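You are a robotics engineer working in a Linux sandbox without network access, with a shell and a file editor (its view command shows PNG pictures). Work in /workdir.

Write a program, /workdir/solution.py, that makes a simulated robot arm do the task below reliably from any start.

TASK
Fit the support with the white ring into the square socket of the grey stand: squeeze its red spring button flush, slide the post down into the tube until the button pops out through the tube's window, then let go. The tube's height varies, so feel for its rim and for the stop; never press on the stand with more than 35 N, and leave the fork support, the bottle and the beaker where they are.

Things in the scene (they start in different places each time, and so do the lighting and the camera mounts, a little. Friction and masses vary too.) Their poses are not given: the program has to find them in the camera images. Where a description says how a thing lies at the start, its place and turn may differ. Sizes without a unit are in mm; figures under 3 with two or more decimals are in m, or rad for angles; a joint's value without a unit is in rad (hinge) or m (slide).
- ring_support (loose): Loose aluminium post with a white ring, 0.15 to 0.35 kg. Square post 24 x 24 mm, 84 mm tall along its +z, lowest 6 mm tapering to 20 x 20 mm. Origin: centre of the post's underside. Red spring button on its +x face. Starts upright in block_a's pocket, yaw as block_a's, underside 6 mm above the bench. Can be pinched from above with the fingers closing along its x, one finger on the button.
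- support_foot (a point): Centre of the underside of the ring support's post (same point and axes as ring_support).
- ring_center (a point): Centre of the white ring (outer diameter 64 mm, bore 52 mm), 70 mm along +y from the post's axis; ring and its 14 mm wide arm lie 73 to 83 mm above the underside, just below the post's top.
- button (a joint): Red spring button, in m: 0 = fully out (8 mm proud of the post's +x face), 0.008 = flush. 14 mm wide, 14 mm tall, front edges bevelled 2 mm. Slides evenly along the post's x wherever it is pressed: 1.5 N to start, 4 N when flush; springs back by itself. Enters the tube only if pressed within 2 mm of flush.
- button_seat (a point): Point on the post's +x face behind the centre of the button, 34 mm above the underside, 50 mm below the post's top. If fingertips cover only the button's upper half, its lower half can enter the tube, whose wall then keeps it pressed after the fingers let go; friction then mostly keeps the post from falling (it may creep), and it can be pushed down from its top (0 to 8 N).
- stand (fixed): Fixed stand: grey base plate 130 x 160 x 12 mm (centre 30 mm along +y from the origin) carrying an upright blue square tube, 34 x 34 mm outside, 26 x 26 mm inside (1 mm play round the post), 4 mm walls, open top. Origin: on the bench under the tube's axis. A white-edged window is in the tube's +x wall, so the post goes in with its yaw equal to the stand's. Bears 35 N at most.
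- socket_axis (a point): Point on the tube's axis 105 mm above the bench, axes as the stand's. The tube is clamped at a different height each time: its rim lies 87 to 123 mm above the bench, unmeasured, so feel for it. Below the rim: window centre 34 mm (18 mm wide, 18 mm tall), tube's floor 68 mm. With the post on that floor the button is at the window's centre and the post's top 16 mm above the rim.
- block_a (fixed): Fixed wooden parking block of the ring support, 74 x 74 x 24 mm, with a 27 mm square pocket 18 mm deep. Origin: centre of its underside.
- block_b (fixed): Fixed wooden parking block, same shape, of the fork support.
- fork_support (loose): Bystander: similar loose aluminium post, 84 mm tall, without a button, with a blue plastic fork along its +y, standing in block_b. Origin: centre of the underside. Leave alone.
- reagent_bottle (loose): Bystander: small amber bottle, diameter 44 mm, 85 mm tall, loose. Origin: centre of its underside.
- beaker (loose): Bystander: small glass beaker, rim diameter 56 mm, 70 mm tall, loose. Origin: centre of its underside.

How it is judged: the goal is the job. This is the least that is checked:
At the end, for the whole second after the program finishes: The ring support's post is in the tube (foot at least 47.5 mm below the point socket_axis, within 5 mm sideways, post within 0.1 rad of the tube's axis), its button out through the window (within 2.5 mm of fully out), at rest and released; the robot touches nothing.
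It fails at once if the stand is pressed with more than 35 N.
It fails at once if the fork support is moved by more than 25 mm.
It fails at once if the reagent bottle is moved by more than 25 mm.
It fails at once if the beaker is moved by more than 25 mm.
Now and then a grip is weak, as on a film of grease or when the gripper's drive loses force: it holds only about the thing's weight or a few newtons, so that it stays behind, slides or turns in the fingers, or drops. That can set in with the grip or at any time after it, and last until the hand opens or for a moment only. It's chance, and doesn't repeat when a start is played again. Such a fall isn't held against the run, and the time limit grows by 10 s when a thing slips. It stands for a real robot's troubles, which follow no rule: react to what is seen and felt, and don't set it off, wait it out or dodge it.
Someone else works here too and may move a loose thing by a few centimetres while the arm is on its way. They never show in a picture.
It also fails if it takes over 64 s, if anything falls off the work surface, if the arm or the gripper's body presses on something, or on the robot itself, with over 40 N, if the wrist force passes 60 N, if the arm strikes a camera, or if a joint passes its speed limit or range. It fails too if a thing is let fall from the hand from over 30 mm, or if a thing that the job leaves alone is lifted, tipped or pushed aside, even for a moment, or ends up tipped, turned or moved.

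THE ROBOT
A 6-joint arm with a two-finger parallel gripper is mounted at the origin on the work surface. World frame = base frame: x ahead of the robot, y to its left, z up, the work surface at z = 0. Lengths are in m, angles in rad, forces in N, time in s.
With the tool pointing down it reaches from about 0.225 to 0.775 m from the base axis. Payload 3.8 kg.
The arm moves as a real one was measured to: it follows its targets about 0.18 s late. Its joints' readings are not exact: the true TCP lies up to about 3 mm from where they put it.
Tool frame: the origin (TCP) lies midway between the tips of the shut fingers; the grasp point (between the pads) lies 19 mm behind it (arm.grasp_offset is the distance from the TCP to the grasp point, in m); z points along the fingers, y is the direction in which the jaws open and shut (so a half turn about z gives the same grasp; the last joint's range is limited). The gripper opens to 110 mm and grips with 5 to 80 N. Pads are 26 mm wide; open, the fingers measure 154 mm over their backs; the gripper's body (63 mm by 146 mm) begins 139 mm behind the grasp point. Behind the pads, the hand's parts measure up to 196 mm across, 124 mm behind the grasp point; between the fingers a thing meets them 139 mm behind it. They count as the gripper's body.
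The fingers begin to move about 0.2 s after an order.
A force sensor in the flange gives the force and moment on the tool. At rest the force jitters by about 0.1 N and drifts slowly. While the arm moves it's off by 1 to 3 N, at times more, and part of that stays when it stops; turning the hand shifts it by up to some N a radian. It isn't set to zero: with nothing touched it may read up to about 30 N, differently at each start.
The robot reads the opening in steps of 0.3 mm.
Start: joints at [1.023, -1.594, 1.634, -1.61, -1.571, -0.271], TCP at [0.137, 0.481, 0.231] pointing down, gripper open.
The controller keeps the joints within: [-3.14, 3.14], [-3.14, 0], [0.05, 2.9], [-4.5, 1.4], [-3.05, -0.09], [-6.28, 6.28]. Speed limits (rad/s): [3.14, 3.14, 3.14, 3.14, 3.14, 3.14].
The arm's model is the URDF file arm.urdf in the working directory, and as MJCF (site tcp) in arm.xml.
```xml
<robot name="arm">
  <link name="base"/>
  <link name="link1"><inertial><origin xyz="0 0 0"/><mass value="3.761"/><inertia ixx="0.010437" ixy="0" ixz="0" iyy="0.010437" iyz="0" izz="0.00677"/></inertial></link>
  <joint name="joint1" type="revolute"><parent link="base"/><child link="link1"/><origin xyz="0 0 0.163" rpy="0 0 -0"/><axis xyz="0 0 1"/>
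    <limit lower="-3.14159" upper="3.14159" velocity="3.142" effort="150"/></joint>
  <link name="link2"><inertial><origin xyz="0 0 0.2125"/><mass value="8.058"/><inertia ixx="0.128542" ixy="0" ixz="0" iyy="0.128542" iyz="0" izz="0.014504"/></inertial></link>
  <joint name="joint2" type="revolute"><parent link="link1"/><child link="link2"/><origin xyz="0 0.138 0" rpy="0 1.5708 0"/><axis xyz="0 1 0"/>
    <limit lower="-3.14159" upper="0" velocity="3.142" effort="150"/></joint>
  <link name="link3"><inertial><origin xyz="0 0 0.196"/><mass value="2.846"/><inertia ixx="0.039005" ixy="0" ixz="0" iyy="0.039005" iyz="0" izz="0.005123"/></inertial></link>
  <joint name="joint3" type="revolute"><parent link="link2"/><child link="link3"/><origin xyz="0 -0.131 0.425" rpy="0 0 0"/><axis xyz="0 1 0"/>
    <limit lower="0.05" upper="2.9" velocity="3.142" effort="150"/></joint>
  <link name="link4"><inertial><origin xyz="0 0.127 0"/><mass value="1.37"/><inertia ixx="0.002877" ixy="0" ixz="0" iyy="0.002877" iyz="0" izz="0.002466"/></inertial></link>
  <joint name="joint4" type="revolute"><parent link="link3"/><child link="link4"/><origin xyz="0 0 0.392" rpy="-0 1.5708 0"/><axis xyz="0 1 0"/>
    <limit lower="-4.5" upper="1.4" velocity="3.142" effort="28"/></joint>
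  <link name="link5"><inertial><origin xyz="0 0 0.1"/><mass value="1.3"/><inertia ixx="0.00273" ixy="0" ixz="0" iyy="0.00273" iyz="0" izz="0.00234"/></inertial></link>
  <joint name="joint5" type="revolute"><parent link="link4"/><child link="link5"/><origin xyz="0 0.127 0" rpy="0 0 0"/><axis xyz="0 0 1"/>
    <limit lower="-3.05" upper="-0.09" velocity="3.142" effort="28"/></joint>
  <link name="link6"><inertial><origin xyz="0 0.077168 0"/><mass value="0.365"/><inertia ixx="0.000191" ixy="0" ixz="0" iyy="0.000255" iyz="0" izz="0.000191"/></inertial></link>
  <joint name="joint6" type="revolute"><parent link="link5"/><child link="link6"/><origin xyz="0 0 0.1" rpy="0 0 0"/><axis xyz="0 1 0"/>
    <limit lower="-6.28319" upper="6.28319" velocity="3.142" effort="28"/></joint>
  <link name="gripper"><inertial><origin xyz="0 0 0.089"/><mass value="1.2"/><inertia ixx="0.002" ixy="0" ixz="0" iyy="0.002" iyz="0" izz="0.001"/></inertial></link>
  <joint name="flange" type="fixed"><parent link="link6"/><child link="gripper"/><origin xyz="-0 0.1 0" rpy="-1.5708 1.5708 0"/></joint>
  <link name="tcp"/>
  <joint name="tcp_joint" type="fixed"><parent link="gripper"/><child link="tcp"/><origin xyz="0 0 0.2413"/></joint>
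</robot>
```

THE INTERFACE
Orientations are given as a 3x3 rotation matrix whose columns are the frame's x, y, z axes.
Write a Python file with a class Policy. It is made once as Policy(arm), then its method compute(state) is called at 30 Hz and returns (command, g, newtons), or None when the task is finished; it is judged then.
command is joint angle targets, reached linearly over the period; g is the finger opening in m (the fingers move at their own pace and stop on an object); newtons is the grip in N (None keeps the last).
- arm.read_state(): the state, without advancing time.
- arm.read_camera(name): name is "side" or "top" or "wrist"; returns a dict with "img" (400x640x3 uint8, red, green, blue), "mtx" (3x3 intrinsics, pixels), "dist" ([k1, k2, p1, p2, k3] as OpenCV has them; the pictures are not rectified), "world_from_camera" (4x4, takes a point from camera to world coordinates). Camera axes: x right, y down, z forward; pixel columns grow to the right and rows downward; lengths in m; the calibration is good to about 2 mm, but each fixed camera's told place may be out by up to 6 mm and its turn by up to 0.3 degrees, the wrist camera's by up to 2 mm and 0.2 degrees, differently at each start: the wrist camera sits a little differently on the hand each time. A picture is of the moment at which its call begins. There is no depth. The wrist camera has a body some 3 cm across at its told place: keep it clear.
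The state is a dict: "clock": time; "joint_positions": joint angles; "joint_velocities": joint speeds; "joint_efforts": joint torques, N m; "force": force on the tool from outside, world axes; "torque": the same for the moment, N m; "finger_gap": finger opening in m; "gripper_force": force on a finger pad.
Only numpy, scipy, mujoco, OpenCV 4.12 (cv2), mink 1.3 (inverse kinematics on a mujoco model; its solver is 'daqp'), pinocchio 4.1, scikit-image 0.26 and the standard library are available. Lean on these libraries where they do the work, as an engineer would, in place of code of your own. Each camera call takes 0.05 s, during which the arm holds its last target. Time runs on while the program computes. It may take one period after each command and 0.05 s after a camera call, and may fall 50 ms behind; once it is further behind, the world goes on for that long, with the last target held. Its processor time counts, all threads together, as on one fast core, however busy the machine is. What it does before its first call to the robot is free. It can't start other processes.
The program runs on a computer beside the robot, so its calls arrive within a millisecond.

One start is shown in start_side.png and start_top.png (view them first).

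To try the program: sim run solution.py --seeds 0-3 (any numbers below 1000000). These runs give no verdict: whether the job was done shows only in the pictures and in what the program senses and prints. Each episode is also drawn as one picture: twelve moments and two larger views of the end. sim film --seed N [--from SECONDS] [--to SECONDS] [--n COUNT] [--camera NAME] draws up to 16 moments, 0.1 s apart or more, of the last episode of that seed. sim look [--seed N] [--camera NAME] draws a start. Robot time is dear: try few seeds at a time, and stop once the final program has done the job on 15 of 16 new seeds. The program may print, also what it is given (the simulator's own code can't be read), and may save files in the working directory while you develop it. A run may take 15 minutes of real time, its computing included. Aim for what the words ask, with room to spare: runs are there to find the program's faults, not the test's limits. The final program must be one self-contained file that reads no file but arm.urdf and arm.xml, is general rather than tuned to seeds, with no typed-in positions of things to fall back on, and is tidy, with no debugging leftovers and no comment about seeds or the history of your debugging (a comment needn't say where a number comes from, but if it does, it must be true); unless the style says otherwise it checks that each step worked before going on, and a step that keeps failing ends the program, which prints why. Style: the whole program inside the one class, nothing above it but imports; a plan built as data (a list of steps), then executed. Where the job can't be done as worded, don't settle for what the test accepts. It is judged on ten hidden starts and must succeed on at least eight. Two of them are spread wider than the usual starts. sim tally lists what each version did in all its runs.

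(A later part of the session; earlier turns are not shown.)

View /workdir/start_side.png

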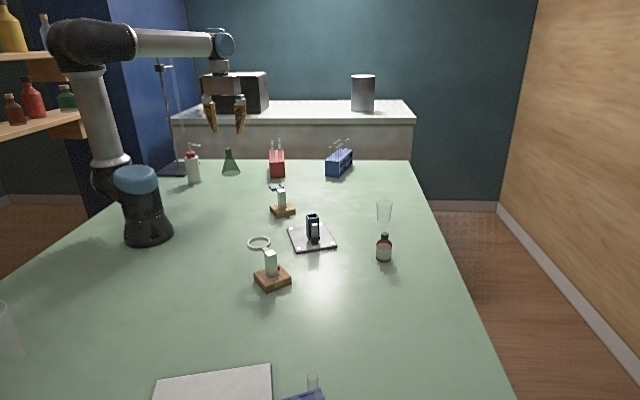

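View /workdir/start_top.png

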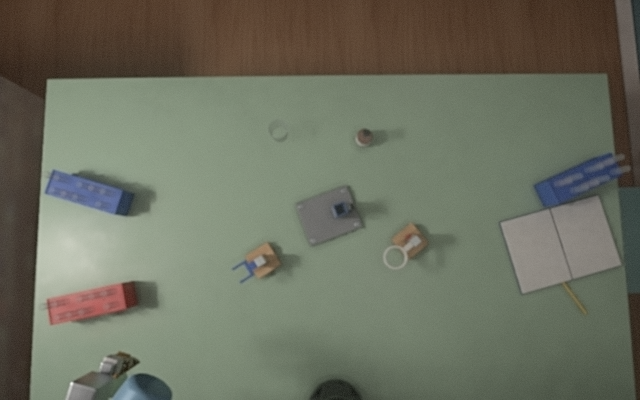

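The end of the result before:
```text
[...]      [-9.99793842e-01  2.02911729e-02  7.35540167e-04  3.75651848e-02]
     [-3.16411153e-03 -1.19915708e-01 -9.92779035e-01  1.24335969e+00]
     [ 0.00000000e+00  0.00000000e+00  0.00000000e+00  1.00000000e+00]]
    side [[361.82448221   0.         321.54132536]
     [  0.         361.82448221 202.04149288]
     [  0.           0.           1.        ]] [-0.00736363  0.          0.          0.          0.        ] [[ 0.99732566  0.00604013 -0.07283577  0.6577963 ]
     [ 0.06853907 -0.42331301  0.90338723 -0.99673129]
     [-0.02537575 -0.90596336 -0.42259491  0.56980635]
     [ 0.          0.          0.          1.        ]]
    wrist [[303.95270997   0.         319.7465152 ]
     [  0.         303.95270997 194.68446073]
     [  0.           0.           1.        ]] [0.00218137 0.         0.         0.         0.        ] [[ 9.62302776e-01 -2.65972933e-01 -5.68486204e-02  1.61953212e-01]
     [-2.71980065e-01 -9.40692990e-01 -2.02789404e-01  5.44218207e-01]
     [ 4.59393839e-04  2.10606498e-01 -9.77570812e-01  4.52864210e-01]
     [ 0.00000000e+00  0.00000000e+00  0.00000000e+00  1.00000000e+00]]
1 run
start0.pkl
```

```bash
cd /workdir; cat > k.py <<'E'
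import mujoco,numpy as np,pickle
np.set_printoptions(precision=4,suppress=True)
m=mujoco.MjModel.from_xml_path('arm.xml');d=mujoco.MjData(m)
def fk(q):
    d.qpos[:]=q;mujoco.mj_kinematics(m,d);T=np.eye(4);T[:3,3]=d.site_xpos[0];T[:3,:3]=d.site_xmat[0].reshape(3,3);return T
if __name__=='__main__':
    D=pickle.load(open('data/start0.pkl','rb'));T=fk(D['st']['joint_positions']);print(T);print(np.linalg.inv(T)@D['wrist']['world_from_camera'])
    import cv2
    cv2.imwrite('m.png',cv2.resize(D['top']['img'][100:280,160:440,::-1],None,fx=5,fy=5,interpolation=cv2.INTER_CUBIC))
E
python k.py
```

View /workdir/m.png

```text
[[-0.2733 -0.9619 -0.      0.1366]
 [-0.9619  0.2733  0.      0.481 ]
 [ 0.      0.     -1.      0.2311]
 [ 0.      0.      0.      1.    ]]
[[-0.0014  0.9776  0.2106 -0.0678]
 [-1.     -0.0012 -0.0007 -0.0071]
 [-0.0005 -0.2106  0.9776 -0.2218]
 [ 0.      0.      0.      1.    ]]
```

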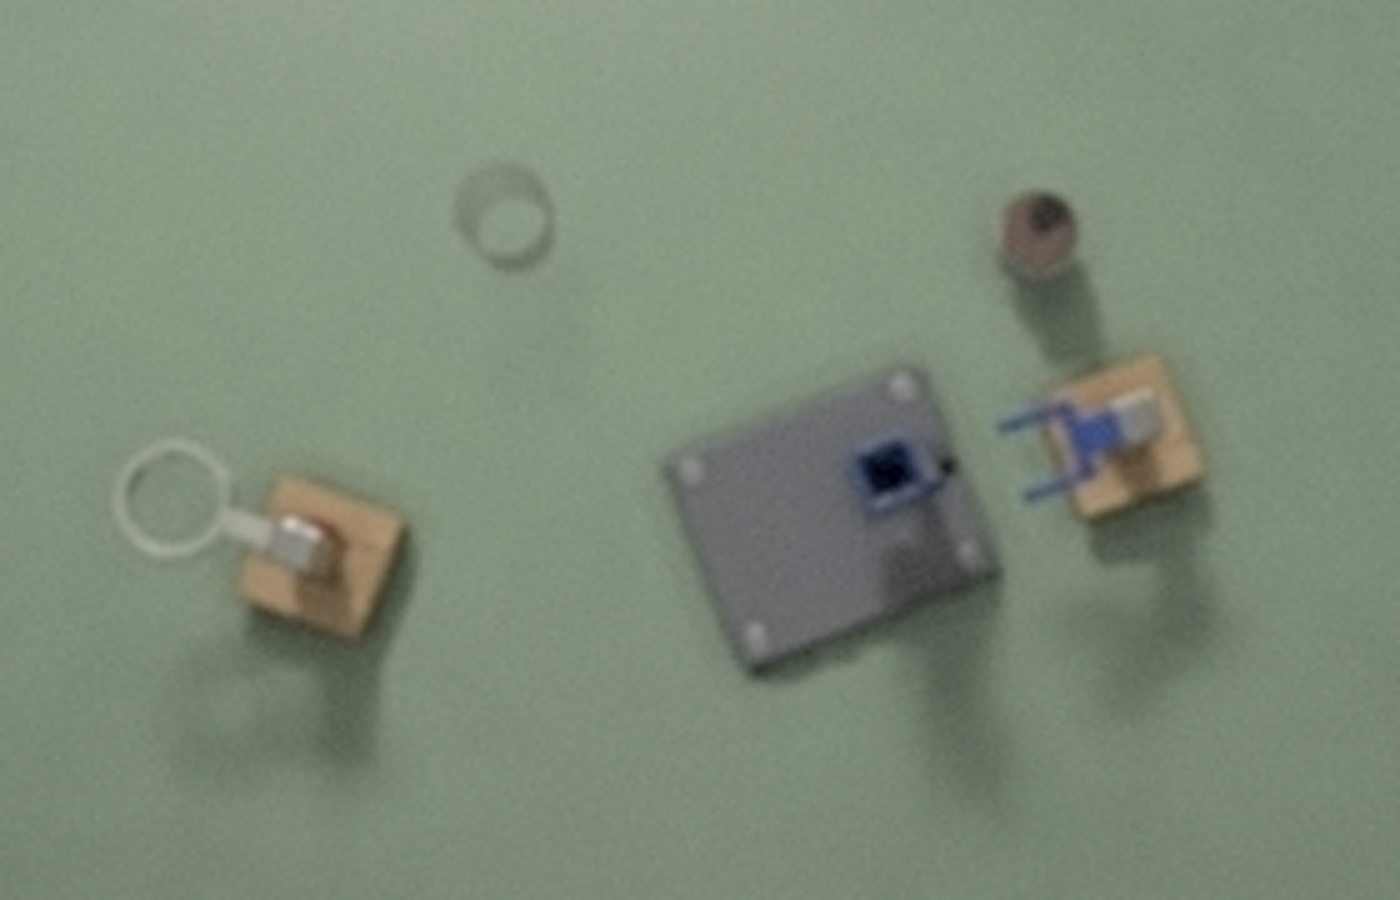

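```bash
cd /workdir; cat > c.py <<'E'
from k import *
import cv2
D=pickle.load(open('data/start0.pkl','rb'));c=D['top']
def bp(u,v,z):
    p=cv2.undistortPoints(np.array([[[u,v]]],float),c['mtx'],np.array(c['dist']))[0,0];T=c['world_from_camera'];r=T[:3,:3]@[*p,1];return T[:3,3]+r*(z-T[2,3])/r[2]
f=lambda u,v,z:bp(160+(u+.5)/5-.5,100+(v+.5)/5-.5,z)
p,r=f(297,543,.09),f(173,498,.089);print(p,r,np.arctan2(*(r-p)[1::-1])-np.pi/2)
a,b=f(903,385,.012),f(690,468,.012);print(f(887,470,.105),np.arctan2(*(b-a)[1::-1])-np.pi/2,np.linalg.norm(a-b))
E
python c.py
```

```text
[0.5497 0.308  0.09  ] [0.5756 0.3756 0.089 ] -0.3656585629474831
[ 0.5808 -0.0097  0.105 ] 0.3548935230050876 0.1321361443017875
```

```bash
cd /workdir; cat > ex.py <<'E'
import numpy as np, pickle, mujoco, mink
from scipy.spatial.transform import Rotation as Rot
class Policy:
    def __init__(s,arm):
        s.arm=arm; s.m=mujoco.MjModel.from_xml_path('arm.xml'); s.cfg=mink.Configuration(s.m)
        s.task=mink.FrameTask('tcp','site',1,1); s.g=.11; s.n=40; s.gen=None; s.log=[]; s.pics=[]; s.d=mujoco.MjData(s.m)
    def fk(s,q):
        s.d.qpos[:]=q; mujoco.mj_kinematics(s.m,s.d); return s.d.site_xpos[0].copy(), s.d.site_xmat[0].reshape(3,3).copy()
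    def compute(s,st):
        s.st=st
        if s.gen is None:
            s.cfg.update(st['joint_positions']); p,R=s.fk(st['joint_positions']); s.p=np.r_[p,np.arctan2(-R[1,1],-R[0,1])]; s.gen=s.run()
        try: next(s.gen)
        except StopIteration:
            pickle.dump((s.log,s.pics),open('data/ex.pkl','wb')); return None
        c,n=np.cos(s.p[3]),np.sin(s.p[3]); R=np.array([[n,-c,0],[-c,-n,0],[0,0,-1]])
        s.task.set_target(mink.SE3.from_rotation_and_translation(mink.SO3.from_matrix(R),s.p[:3]))
        for i in range(2): s.cfg.integrate_inplace(mink.solve_ik(s.cfg,[s.task],1,'daqp',1e-9),1)
        s.log.append(np.r_[st['clock'],s.p[:3],s.fk(st['joint_positions'])[0],st['force'],st['finger_gap'],st['gripper_force'],st['torque']])
        return s.cfg.q.copy(),s.g,s.n
    def go(s,p,T,w=.4):
        a=s.p.copy();N=int(T*30)
        for i in range(1,N+1):
            u=i/N; s.p=a+(np.array(p)-a)*(u**3*(10-15*u+6*u*u)); yield
        for i in range(int(w*30)): yield
    def pic(s): s.pics.append((s.arm.read_camera('wrist'),s.st))
    def run(s):
        def P(o,x,y,z):
            c,n=np.cos(o[2]),np.sin(o[2]); return [o[0]+c*x-n*y,o[1]+n*x+c*y,z,o[2]]
        A=(.5497,.308,-.366);S=(.5808,-.0097,.355)
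        yield from s.go(P(S,0,-.05,.16),2.5); s.pic()
        yield from s.go(P(S,.07,-.03,.16),.8); s.pic()
        yield from s.go(P(S,0,0,.16),.8); s.pic()
        yield from s.go(P(A,0,0,.16),1.8); s.pic()
        yield from s.go(P(A,0,-.05,.115),.8); s.pic()
        yield from s.go(P(A,0,0,.115),.8); s.pic()
        s.g=.056
        yield from s.go(P(A,0,0,.10),.5); s.pic()
        yield from s.go(P(A,0,0,.034),1); s.pic()
        f0=s.st['force']
        while s.st['force'][2]-f0[2]<4 and s.p[2]>.015:
            s.p[2]-=.005/30; yield
        for i in range(15): yield
        z=s.p[2]
        yield from s.go(P(A,0,0,z+.019),.5)
        s.g=0
        for i in range(40): yield
        s.pic()
        yield from s.go(P(A,0,0,.18),1.5); s.pic()
        yield from s.go(P(S,0,0,.18),1.8); s.pic()
        yield from s.go(P(S,0,0,.168),.5); s.pic()
E
sim run ex.py --seeds 1; python -c "
import pickle,cv2,numpy as np
np.set_printoptions(precision=2,suppress=True,linewidth=200)
L,P=pickle.load(open('data/ex.pkl','rb'));L=np.array(L);L[:,1:7]*=1000;L[:,10]*=1000
for r in L[::4]:print(r)
im=[p[0]['img'][...,::-1] for p in P]
cv2.imwrite('m.png',np.vstack([np.hstack(im[i*3:i*3+3]) for i in range(4)]))"
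```

View /workdir/m.png

```text
seed 1: ran (24.07 s)
  peaks (forces smoothed over 0.04 s; joint_speed as a share of its limit): {'wrist_N': 17.56, 'joint_speed': 0.52}
seed 1 drawn, picture: /workdir/pics/film_2_1.png
1 run
[  0.   136.64 480.96 231.09 136.63 480.97 231.09   0.55  -4.    -1.75 110.6    0.     0.01  -0.01   0.05]
[  0.13 137.86 479.54 230.9  136.66 480.95 231.12   0.46  -3.9   -1.92 110.6    0.     0.01  -0.02   0.05]
[  0.27 143.24 473.28 230.08 137.35 480.11 230.97   0.27  -3.26  -1.88 109.97   0.     0.05   0.02   0.04]
[  0.4  154.85 459.75 228.29 140.81 476.08 230.39   0.3   -3.1   -1.19 109.97   0.     0.1    0.06   0.04]
[  0.53 173.76 437.73 225.38 149.39 466.29 229.16  -1.19  -1.85  -1.24 109.97   0.     0.12   0.08   0.03]
[  0.67 200.16 406.98 221.31 164.64 448.92 226.91  -0.77  -2.43  -2.52 109.97   0.     0.14   0.09   0.03]
[  0.8  233.5  368.15 216.17 187.33 423.19 223.58  -0.11  -3.11  -1.49 109.97   0.     0.13   0.09   0.03]
[  0.93 272.63 322.57 210.15 217.23 389.3  219.15  -0.64  -2.21  -2.13 109.97   0.     0.12   0.07   0.04]
[  1.07 315.98 272.09 203.47 253.47 348.19 213.68  -0.47  -2.5   -1.49 109.97   0.     0.09   0.05   0.04]
[  1.2  361.64 218.91 196.44 294.57 301.39 207.34   1.08  -2.09  -2.39 109.97   0.     0.06   0.03   0.04]
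[  1.33 407.56 165.43 189.36 338.83 250.78 200.52   2.72  -1.9   -0.69 109.97   0.     0.04  -0.01   0.04]
[  1.47 451.66 114.06 182.57 384.12 198.33 193.64   2.81  -0.59  -2.95 109.97   0.     0.01  -0.02   0.05]
[  1.6  492.02  67.06 176.35 428.55 146.29 186.95   1.33   0.27  -3.31 109.97   0.    -0.03  -0.06   0.05]
[  1.73 526.93  26.4  170.98 470.29  96.89 180.67   2.63  -0.8   -2.41 109.97   0.    -0.06  -0.07   0.05]
[  1.87 555.14  -6.45 166.63 507.51  52.39 174.93   2.64  -0.77   1.23 109.97   0.    -0.09  -0.1    0.05]
[  2.   575.94 -30.68 163.43 538.83  14.77 169.85   3.38  -0.98  -2.42 109.97   0.    -0.11  -0.11   0.05]
[  2.13 589.31 -46.25 161.37 563.32 -14.7  165.81   2.24   0.46  -2.09 109.97   0.    -0.11  -0.12   0.04]
[  2.27 596.09 -54.15 160.32 580.59 -35.52 162.87   4.21  -0.94  -1.2  109.97   0.    -0.1   -0.11   0.05]
[  2.4  598.1  -56.48 160.01 591.07 -48.16 161.09   3.42  -0.93  -1.03 109.97   0.    -0.08  -0.1    0.06]
[  2.53 598.18 -56.58 160.   596.02 -54.07 160.29   3.08   0.3   -1.65 109.97   0.    -0.04  -0.06   0.05]
[  2.67 598.18 -56.58 160.   597.63 -55.97 160.04   3.01   0.01  -1.67 109.97   0.    -0.    -0.02   0.05]
[  2.8  598.18 -56.58 160.   598.06 -56.45 160.01   2.82   0.23  -1.75 109.97   0.     0.02  -0.01   0.05]
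[  2.98 598.48 -56.36 160.   598.18 -56.58 160.01   2.59   0.41  -1.88 109.97   0.     0.03  -0.01   0.05]
[  3.12 604.25 -52.12 160.   598.42 -56.33 160.01   2.78   0.01  -1.76 109.97   0.    -0.02   0.04   0.05]
[  3.25 618.52 -41.65 160.   601.76 -54.01 160.05   2.89  -0.29  -2.4  109.97   0.    -0.05   0.09   0.05]
[  3.38 636.52 -28.43 160.   611.8  -46.82 160.16   2.28  -1.67  -2.14 109.97   0.    -0.04   0.08   0.05]
[  3.52 650.79 -17.96 160.   627.21 -35.67 160.21   1.53  -0.48  -1.66 109.97   0.     0.02  -0.01   0.05]
[  3.65 656.56 -13.72 160.   642.43 -24.38 160.15   3.23  -0.    -2.69 109.97   0.     0.08  -0.09   0.05]
[  3.78 656.86 -13.5  160.   652.09 -17.13 160.01   3.56   0.36  -1.65 109.97   0.     0.1   -0.11   0.05]
[  3.92 656.86 -13.5  160.   655.63 -14.38 159.94   2.8    0.09  -1.75 109.97   0.     0.04  -0.05   0.05]
[  4.05 656.86 -13.5  160.   656.56 -13.7  159.93   2.57  -0.21  -1.87 109.97   0.     0.03  -0.02   0.04]
[  4.23 656.48 -13.48 160.   656.83 -13.52 160.     2.86  -0.81  -1.62 109.97   0.     0.02  -0.01   0.05]
[  4.37 648.99 -13.1  160.   656.57 -13.55 160.     3.19  -0.61  -1.52 109.97   0.     0.01  -0.07   0.05]
[  4.5  630.5  -12.18 160.   652.26 -13.32 159.94   4.54  -0.03  -0.99 109.97   0.     0.01  -0.15   0.06]
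[  4.63 607.16 -11.02 160.   639.32 -12.73 159.97   5.61   0.01  -1.82 109.97   0.     0.    -0.13   0.05]
[  4.77 588.67 -10.09 160.   619.49 -11.75 160.15   3.96  -0.13  -1.78 109.97   0.     0.02  -0.01   0.06]
[  4.9  581.19  -9.72 160.   599.73 -10.71 160.29   2.69  -0.03  -1.61 109.97   0.     0.03   0.11   0.06]
[  5.03 580.8   -9.7  160.   587.11 -10.03 160.27   2.68  -0.32  -1.41 109.97   0.     0.03   0.11   0.07]
[  5.17 580.8   -9.7  160.   582.5   -9.8  160.22   3.29  -0.06  -1.61 109.97   0.     0.01   0.02   0.06]
[  5.3  580.8   -9.7  160.   581.21  -9.7  160.04   3.63  -0.28  -1.69 109.97   0.     0.01   0.     0.06]
[  5.48 580.79  -9.55 160.   580.86  -9.7  160.01   3.54   0.23  -1.78 109.97   0.     0.01  -0.01   0.06]
[  5.62 580.44  -6.04 160.   580.81  -9.53 160.01   3.48  -0.2   -1.56 109.97   0.    -0.01  -0.01   0.05]
[  5.75 579.33   5.29 160.   580.6   -7.55 159.98   3.69  -0.25  -1.89 109.97   0.    -0.07  -0.03   0.06]
[  5.88 577.27  26.37 160.   579.88  -0.01 159.96   3.03  -1.29  -2.05 109.97   0.    -0.1   -0.02   0.04]
[  6.02 574.27  56.98 160.   578.44  15.95 159.96   3.24  -1.06  -1.98 109.97   0.    -0.11  -0.02   0.06]
[  6.15 570.53  95.24 160.   576.15  41.2  159.94   3.41  -1.72  -1.8  109.97   0.    -0.12  -0.03   0.05]
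[  6.28 566.33 138.13 160.   573.15  74.88 160.     2.99  -2.45  -1.92 109.97   0.    -0.07  -0.02   0.04]
[  6.42 562.04 181.97 160.   569.48 114.64 160.02   2.63  -2.1   -1.09 109.97   0.    -0.03  -0.02   0.05]
[  6.55 558.02 222.98 160.   565.44 157.29 160.02   1.68  -1.7   -0.88 109.97   0.     0.02  -0.02   0.05]
[  6.68 554.62 257.74 160.   561.29 199.24 160.08   0.2   -4.49  -2.   109.97   0.     0.07  -0.01   0.05]
[  6.82 552.08 283.72 160.   557.45 236.92 160.05   0.8   -3.06  -3.81 109.97   0.     0.12  -0.01   0.04]
[  6.95 550.5  299.83 160.   554.22 267.44 160.07  -0.85  -3.06  -1.58 109.97   0.     0.12   0.01   0.04]
[  7.08 549.81 306.85 160.   551.84 288.95 160.05   0.17  -3.48  -1.12 109.97   0.     0.13  -0.     0.05]
[  7.22 549.7  308.   160.   550.43 301.24 160.01   0.33  -3.41  -1.94 109.97   0.     0.1   -0.01   0.05]
[  7.35 549.7  308.   160.   549.89 306.19 159.96  -0.36  -4.86  -1.71 109.97   0.     0.05  -0.02   0.05]
[  7.48 549.7  308.   160.   549.75 307.55 159.99  -0.1   -4.43  -1.7  109.97   0.     0.    -0.02   0.04]
[  7.62 549.7  308.   160.   549.73 307.88 159.99  -0.28  -4.29  -1.98 109.97   0.     0.    -0.02   0.05]
[  7.8  549.06 306.34 158.4  549.71 307.99 160.    -0.08  -4.62  -1.19 109.97   0.    -0.    -0.02   0.05]
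[  7.93 545.94 298.2  150.56 549.35 307.03 159.05   0.38  -4.21  -0.97 109.97   0.     0.05  -0.03   0.05]
[  8.07 540.75 284.66 137.5  547.53 301.94 154.18  -0.27  -2.34  -1.1  109.97   0.     0.08  -0.04   0.03]
[  8.2  535.56 271.11 124.44 543.6  291.43 144.08   0.43  -2.6   -1.97 109.97   0.     0.04  -0.02   0.04]
[  8.33 532.44 262.97 116.6  538.66 278.59 131.67  -0.16  -4.37  -1.63 109.97   0.    -0.05  -0.01   0.05]
[  8.47 531.81 261.31 115.   534.58 268.23 121.69   0.18  -4.54  -2.19 109.97   0.    -0.1    0.02   0.04]
[  8.6  531.81 261.31 115.   532.56 263.22 116.87  -0.24  -3.59  -2.13 109.97   0.    -0.05   0.01   0.04]
[  8.73 531.81 261.31 115.   531.97 261.78 115.45   0.42  -4.07  -1.87 109.97   0.    -0.02  -0.01   0.04]
[  8.87 531.81 261.31 115.   531.85 261.41 115.14  -0.09  -3.91  -1.16 109.97   0.    -0.01  -0.01   0.05]
[  9.05 532.44 262.97 115.   531.81 261.34 115.03   0.12  -3.93  -1.44 109.97   0.    -0.02  -0.01   0.05]
[  9.18 535.56 271.11 115.   532.17 262.27 115.01   0.27  -4.55  -1.35 109.97   0.    -0.08   0.02   0.05]
[  9.32 540.75 284.66 115.   534.17 267.37 115.04  -0.28  -4.8   -1.96 109.97   0.    -0.09   0.01   0.04]
[  9.45 545.94 298.2  115.   538.29 277.8  115.1   -0.43  -4.54  -1.7  109.97   0.    -0.05  -0.     0.06]
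[  9.58 549.06 306.34 115.   543.18 290.61 115.09  -0.39  -3.73  -1.05 109.97   0.     0.03  -0.03   0.04]
[  9.72 549.7  308.   115.   547.09 300.94 115.01   0.28  -4.25  -1.58 109.97   0.     0.08  -0.05   0.04]
[  9.85 549.7  308.   115.   548.93 306.02 114.96  -0.23  -4.4   -1.52 109.97   0.     0.04  -0.03   0.05]
[  9.98 549.7  308.   115.   549.51 307.52 114.96  -0.05  -4.29  -1.92 109.97   0.     0.01  -0.02   0.05]
[ 10.12 549.7  308.   115.   549.66 307.87 115.    -0.08  -4.8   -2.16 109.97   0.     0.    -0.02   0.05]
[ 10.3  549.7  308.   113.17 549.7  307.99 114.99  -0.05  -4.74  -1.75 109.97   0.    -0.    -0.02   0.05]
[ 10.43 549.7  308.   106.57 549.78 307.98 114.01   0.16  -4.51  -0.64 105.23   0.    -0.01  -0.02   0.05]
[ 10.57 549.7  308.   100.87 549.76 308.03 109.7    0.05  -4.21  -1.83  63.83   0.    -0.    -0.02   0.04]
[ 10.7  549.7  308.   100.   549.72 308.02 104.1    0.04  -4.39  -1.27  56.56   0.    -0.01  -0.01   0.04]
[ 10.83 549.7  308.   100.   549.66 308.   101.08   0.18  -4.18  -1.7   55.93   0.    -0.01  -0.01   0.05]
[ 10.97 549.7  308.   100.   549.68 307.99 100.26   0.24  -4.08  -1.29  55.93   0.    -0.01  -0.02   0.05]
[ 11.1  549.7  308.    99.98 549.69 308.02 100.07   0.31  -4.2   -1.22  55.93   0.    -0.01  -0.02   0.05]
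[ 11.28 549.7  308.    97.66 549.7  308.01  99.98   0.5   -4.33  -1.24  55.93   0.    -0.01  -0.02   0.05]
[ 11.42 549.7  308.    89.24 549.77 308.02  98.72   0.29  -4.17  -1.2   55.93   0.    -0.01  -0.02   0.05]
[ 11.55 549.7  308.    75.15 549.8  308.06  93.18   0.18  -4.29  -0.26  55.93   0.    -0.01  -0.01   0.04]
[ 11.68 549.7  308.    58.85 549.9  308.06  82.28  -0.41  -5.01  -1.36  55.93   0.    -0.01  -0.02   0.04]
[ 11.82 549.7  308.    44.76 549.88 308.05  67.64   0.4   -4.    -1.21  55.93   0.    -0.    -0.01   0.05]
[ 11.95 549.7  308.    36.34 549.75 308.    52.88   0.36  -4.55  -1.2   55.93   0.    -0.01  -0.01   0.05]
[ 12.08 549.7  308.    34.02 549.64 307.99  41.82   0.54  -4.34  -2.6   55.93   0.    -0.01  -0.01   0.04]
[ 12.22 549.7  308.    34.   549.63 307.96  36.26   0.48  -4.01  -1.39  55.93   0.    -0.02  -0.01   0.04]
[ 12.35 549.7  308.    34.   549.64 307.99  34.51   0.34  -4.57  -1.28  55.93   0.    -0.02  -0.02   0.04]
[ 12.48 549.7  308.    34.   549.67 308.    34.12  -0.18  -4.39  -0.97  55.93   0.    -0.02  -0.02   0.04]
[ 12.67 549.7  308.    33.5  549.7  307.98  34.01  -0.08  -4.18  -1.02  55.93   0.    -0.02  -0.01   0.05]
[ 12.8  549.7  308.    32.83 549.73 308.    33.76   0.15  -4.15  -0.88  55.93   0.    -0.02  -0.02   0.04]
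[ 12.93 549.7  308.    32.17 549.7  308.01  33.17   0.08  -3.98  -1.2   55.93   0.    -0.01  -0.01   0.05]
[ 13.07 549.7  308.    31.5  549.71 308.    32.54   0.25  -4.43  -1.03  55.93   0.    -0.01  -0.02   0.05]
[ 13.2  549.7  308.    30.83 549.71 307.99  31.9   -0.15  -4.61  -1.02  55.93   0.    -0.02  -0.01   0.04]
[ 13.33 549.7  308.    30.17 549.7  307.99  31.22   0.19  -4.03  -1.13  55.93   0.    -0.02  -0.01   0.05]
[ 13.47 549.7  308.    29.5  549.71 308.    30.54   0.39  -4.3   -0.89  55.93   0.    -0.01  -0.01   0.04]
[ 13.6  549.7  308.    28.83 549.71 308.02  29.89   0.26  -4.26  -1.12  55.93   0.    -0.01  -0.01   0.04]
[ 13.73 549.7  308.    28.17 549.71 308.    29.22   0.11  -4.05  -1.3   55.93   0.    -0.01  -0.02   0.05]
[ 13.87 549.7  308.    27.5  549.7  308.    28.54   0.57  -3.77  -1.62  55.93   0.    -0.01  -0.02   0.04]
[ 14.   549.7  308.    26.83 549.71 308.02  27.9    0.34  -4.1   -1.35  55.93   0.    -0.01  -0.02   0.04]
[ 14.13 549.7  308.    26.17 549.71 308.    27.22  -0.11  -3.99  -1.5   55.93   0.    -0.01  -0.01   0.04]
[ 14.27 549.7  308.    25.5  549.71 308.    26.55   0.24  -4.26  -1.33  55.93   0.    -0.01  -0.01   0.05]
[ 14.4  549.7  308.    24.83 549.71 307.99  25.88  -0.01  -4.09  -1.26  55.93   0.    -0.    -0.     0.05]
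[ 14.53 549.7  308.    24.17 549.71 307.99  25.23  -0.11  -4.21  -1.48  55.93   0.    -0.01  -0.02   0.04]
[ 14.67 549.7  308.    23.5  549.71 308.01  24.56   0.28  -4.17  -1.33  55.93   0.01  -0.01  -0.01   0.04]
[ 14.8  549.7  308.    22.83 549.77 308.03  24.04  -1.1   -4.36   2.22  55.93   1.87  -0.15   0.32   0.04]
[ 14.93 549.7  308.    22.83 549.9  308.05  23.72  -2.94  -4.86   7.02  55.93   4.13  -0.35   0.87   0.04]
[ 15.07 549.7  308.    22.83 549.93 308.08  23.6   -3.48  -5.31   8.71  55.93   4.96  -0.46   1.13   0.04]
[ 15.2  549.7  308.    22.83 549.93 308.08  23.57  -3.49  -5.72   8.92  55.93   5.14  -0.48   1.2    0.05]
[ 15.33 549.7  308.    22.88 549.93 308.09  23.57  -3.79  -5.61   8.88  55.93   5.18  -0.49   1.21   0.03]
[ 15.47 549.7  308.    26.82 549.93 308.08  23.66  -3.22  -5.65   8.03  55.93   4.71  -0.45   1.09   0.04]
[ 15.6  549.7  308.    35.8  549.65 307.99  25.22  -0.21  -4.59  -2.46  55.93   0.    -0.    -0.01   0.04]
[ 15.73 549.7  308.    41.47 549.66 307.99  31.4    0.15  -3.58  -2.73  55.93   0.     0.    -0.02   0.04]
[ 15.87 549.7  308.    41.83 549.82 308.03  38.05  -0.18  -4.78  -1.72  55.93   0.     0.    -0.02   0.04]
[ 16.   549.7  308.    41.83 549.78 308.05  40.91   0.03  -4.7   -2.05  55.93   0.    -0.01  -0.02   0.04]
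[ 16.13 549.7  308.    41.83 549.74 308.02  41.64  -0.29  -4.3   -2.08  55.93   0.    -0.01  -0.02   0.04]
[ 16.27 549.7  308.    41.83 549.7  308.01  41.79  -0.25  -4.33  -1.97  55.93   0.     0.    -0.01   0.04]
[ 16.4  549.7  308.    41.83 549.71 307.98  41.81   0.23  -4.63  -2.15  55.93   0.    -0.    -0.02   0.05]
[ 16.53 549.7  308.    41.83 550.09 307.91  42.07   3.39  -5.16  -0.86  30.02   1.96  -0.44  -1.24   0.05]
[ 16.67 549.7  308.    41.83 552.07 306.96  42.72  15.09  -9.24  -4.19  23.07  39.33  -1.84  -5.5    0.06]
[ 16.8  549.7  308.    41.83 552.08 306.95  42.72  14.86  -9.15  -4.12  23.07  39.33  -1.81  -5.48   0.05]
[ 16.93 549.7  308.    41.83 552.06 306.94  42.69  15.11  -9.06  -4.22  23.07  39.33  -1.81  -5.48   0.05]
[ 17.07 549.7  308.    41.83 552.07 306.93  42.71  14.81  -9.25  -4.29  23.07  39.33  -1.81  -5.48   0.05]
[ 17.2  549.7  308.    41.83 552.07 306.97  42.72  15.15  -9.36  -4.02  23.07  39.33  -1.81  -5.47   0.06]
[ 17.33 549.7  308.    41.83 552.1  306.93  42.73  14.56  -9.01  -4.13  23.07  39.33  -1.81  -5.48   0.05]
[ 17.47 549.7  308.    41.83 552.07 306.94  42.7   14.86  -9.09  -4.05  23.07  39.33  -1.81  -5.48   0.05]
[ 17.65 549.7  308.    41.95 552.08 306.95  42.72  14.91  -9.23  -4.1   23.07  39.33  -1.81  -5.48   0.06]
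[ 17.78 549.7  308.    44.49 552.06 306.94  42.74  15.88  -8.67  -6.02  23.07  39.34  -1.76  -5.72   0.06]
[ 17.92 549.7  308.    52.39 551.91 306.82  43.98  16.3   -9.09  -7.54  23.07  39.35  -1.87  -5.77   0.08]
[ 18.05 549.7  308.    66.44 551.78 306.87  49.21  15.11  -8.73  -7.53  23.07  39.36  -1.74  -5.43   0.08]
[ 18.18 549.7  308.    85.69 550.76 307.33  59.66   3.89  -5.45  -3.94  22.75  39.44  -0.51  -1.36   0.05]
[ 18.32 549.7  308.   108.04 549.57 307.92  75.28   0.58  -3.68  -5.35  22.44  39.59   0.    -0.03   0.05]
[ 18.45 549.7  308.   130.74 549.71 308.02  95.56  -0.39  -3.76  -4.48  22.44  39.59   0.    -0.03   0.06]
[ 18.58 549.7  308.   151.   549.85 308.06 117.65  -0.23  -3.98  -4.54  22.44  39.59   0.    -0.03   0.05]
[ 18.72 549.7  308.   166.5  549.93 308.07 138.91   0.16  -5.07  -4.19  22.44  39.59   0.    -0.03   0.05]
[ 18.85 549.7  308.   175.94 549.89 308.07 156.77   0.82  -3.48  -3.58  22.44  39.59   0.01  -0.03   0.05]
[ 18.98 549.7  308.   179.63 549.81 308.06 169.39  -0.27  -3.9   -4.09  22.44  39.59  -0.    -0.03   0.05]
[ 19.12 549.7  308.   180.   549.71 308.01 176.32  -0.25  -4.34  -4.5   22.44  39.59  -0.    -0.02   0.04]
[ 19.25 549.7  308.   180.   549.65 307.98 178.91   0.44  -4.6   -3.79  22.44  39.59  -0.    -0.02   0.05]
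[ 19.38 549.7  308.   180.   549.6  307.96 179.55   0.36  -4.29  -4.55  22.44  39.59   0.    -0.03   0.05]
[ 19.52 549.7  307.98 180.   549.59 307.96 179.7    0.37  -4.58  -4.59  22.44  39.59   0.    -0.02   0.05]
[ 19.7  549.91 305.82 180.   549.57 307.9  179.72   0.42  -4.53  -4.56  22.44  39.59   0.01  -0.03   0.05]
[ 19.83 550.8  296.72 180.   549.67 306.71 179.71   0.41  -3.82  -4.8   22.44  39.59   0.09  -0.02   0.05]
[ 19.97 552.62 278.14 180.   550.19 300.88 179.66   0.25  -2.51  -4.17  22.44  39.59   0.15   0.02   0.04]
[ 20.1  555.4  249.79 180.   551.66 287.17 179.7   -0.11  -2.01  -4.94  22.44  39.59   0.19  -0.     0.03]
[ 20.23 558.98 213.19 180.   554.11 264.21 179.78   1.06  -0.79  -4.01  22.44  39.59   0.18   0.     0.04]
[ 20.37 563.1  171.13 180.   557.44 232.44 179.77   1.27  -3.16  -3.6   22.44  39.59   0.14  -0.01   0.04]
[ 20.5  567.4  127.17 180.   561.52 193.89 179.84   1.95  -1.73  -4.57  22.44  39.59   0.07  -0.01   0.04]
[ 20.63 571.52  85.11 180.   565.85 151.63 179.86   1.48  -2.92  -4.29  22.44  39.59   0.    -0.02   0.04]
[ 20.77 575.1   48.51 180.   569.99 109.17 179.82   2.53  -2.02  -4.45  22.44  39.59  -0.06  -0.03   0.05]
[ 20.9  577.88  20.16 180.   573.7   70.15 179.79   1.84  -3.9   -4.86  22.44  39.59  -0.12  -0.03   0.05]
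[ 21.03 579.7    1.58 180.   576.64  37.65 179.79   3.03  -1.29  -4.52  22.44  39.59  -0.16  -0.03   0.05]
[ 21.17 580.59  -7.52 180.   578.7   13.8  179.71   2.97  -1.12  -4.81  22.44  39.59  -0.17  -0.03   0.05]
[ 21.3  580.8   -9.68 180.   579.94  -0.68 179.76   3.42  -0.78  -3.94  22.44  39.59  -0.15  -0.02   0.06]
[ 21.43 580.8   -9.7  180.   580.46  -7.14 179.74   3.11  -0.28  -3.9   22.44  39.59  -0.08  -0.02   0.05]
[ 21.57 580.8   -9.7  180.   580.59  -9.08 179.73   3.1   -0.23  -4.07  22.44  39.59  -0.01  -0.01   0.05]
[ 21.7  580.8   -9.7  180.   580.63  -9.53 179.73   3.21   0.02  -3.91  22.44  39.59   0.01  -0.01   0.06]
[ 21.88 580.8   -9.7  179.3  580.68  -9.64 179.76   3.4    0.46  -4.09  22.44  39.59   0.02  -0.01   0.06]
[ 22.02 580.8   -9.7  174.75 580.7   -9.66 179.35   3.05   0.26  -4.09  22.44  39.59   0.01  -0.01   0.05]
[ 22.15 580.8   -9.7  169.46 580.72  -9.69 176.62   3.22   0.09  -3.6   22.44  39.59   0.01  -0.01   0.05]
[ 22.28 580.8   -9.7  168.   580.65  -9.66 172.     3.44  -0.33  -3.56  22.44  39.59   0.    -0.01   0.06]
[ 22.42 580.8   -9.7  168.   580.61  -9.67 168.97   3.09  -0.19  -3.96  22.44  39.59   0.01  -0.02   0.05]
[ 22.55 580.8   -9.7  168.   580.65  -9.7  168.05   3.12  -0.2   -3.67  22.44  39.59   0.    -0.01   0.06]
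[ 22.68 580.8   -9.7  168.   580.67  -9.69 167.85   3.23  -0.22  -3.42  22.44  39.59   0.    -0.01   0.05]
```

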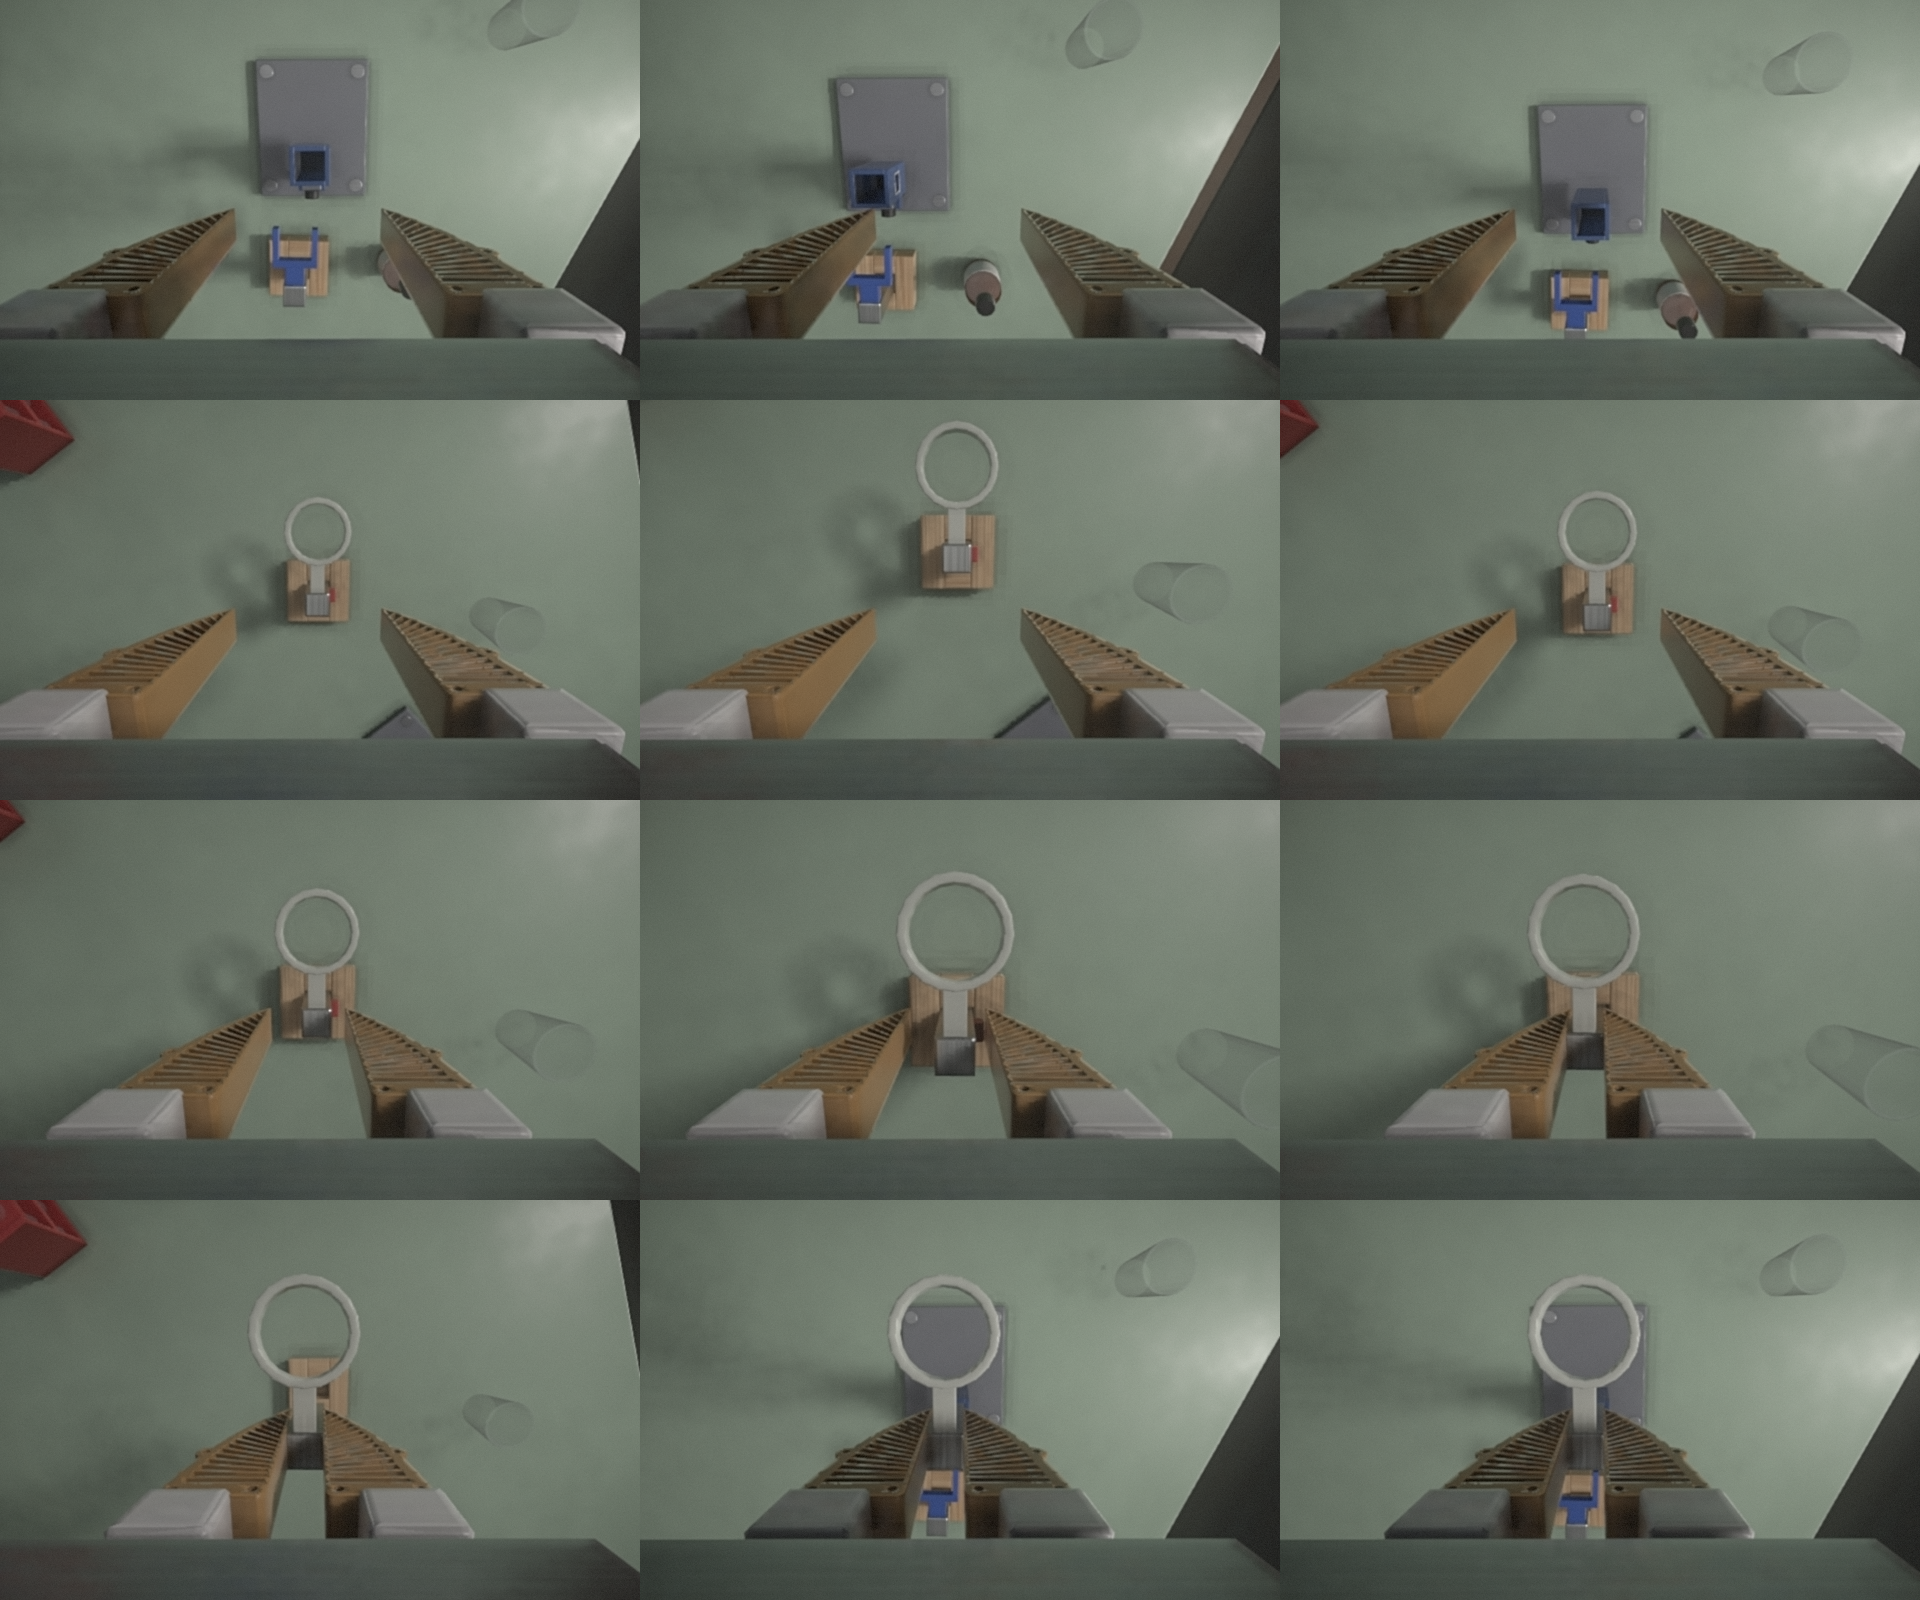

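```bash
cd /workdir; python -c "
import pickle,cv2,numpy as np
L,P=pickle.load(open('data/ex.pkl','rb'))
im=[p[0]['img'][...,::-1] for p in P]
cr=lambda i,x,y:cv2.resize(im[i][y:y+220,x:x+150],None,fx=4,fy=4,interpolation=cv2.INTER_CUBIC)
a=np.vstack([np.hstack([cr(0,235,30),cr(1,180,30),cr(2,235,50)]),np.hstack([cr(4,240,5),cr(7,240,65),cr(10,230,65)])])
cv2.imwrite('m.png',np.clip(a*1.4,0,255).astype('u1'))"
```

View /workdir/m.png

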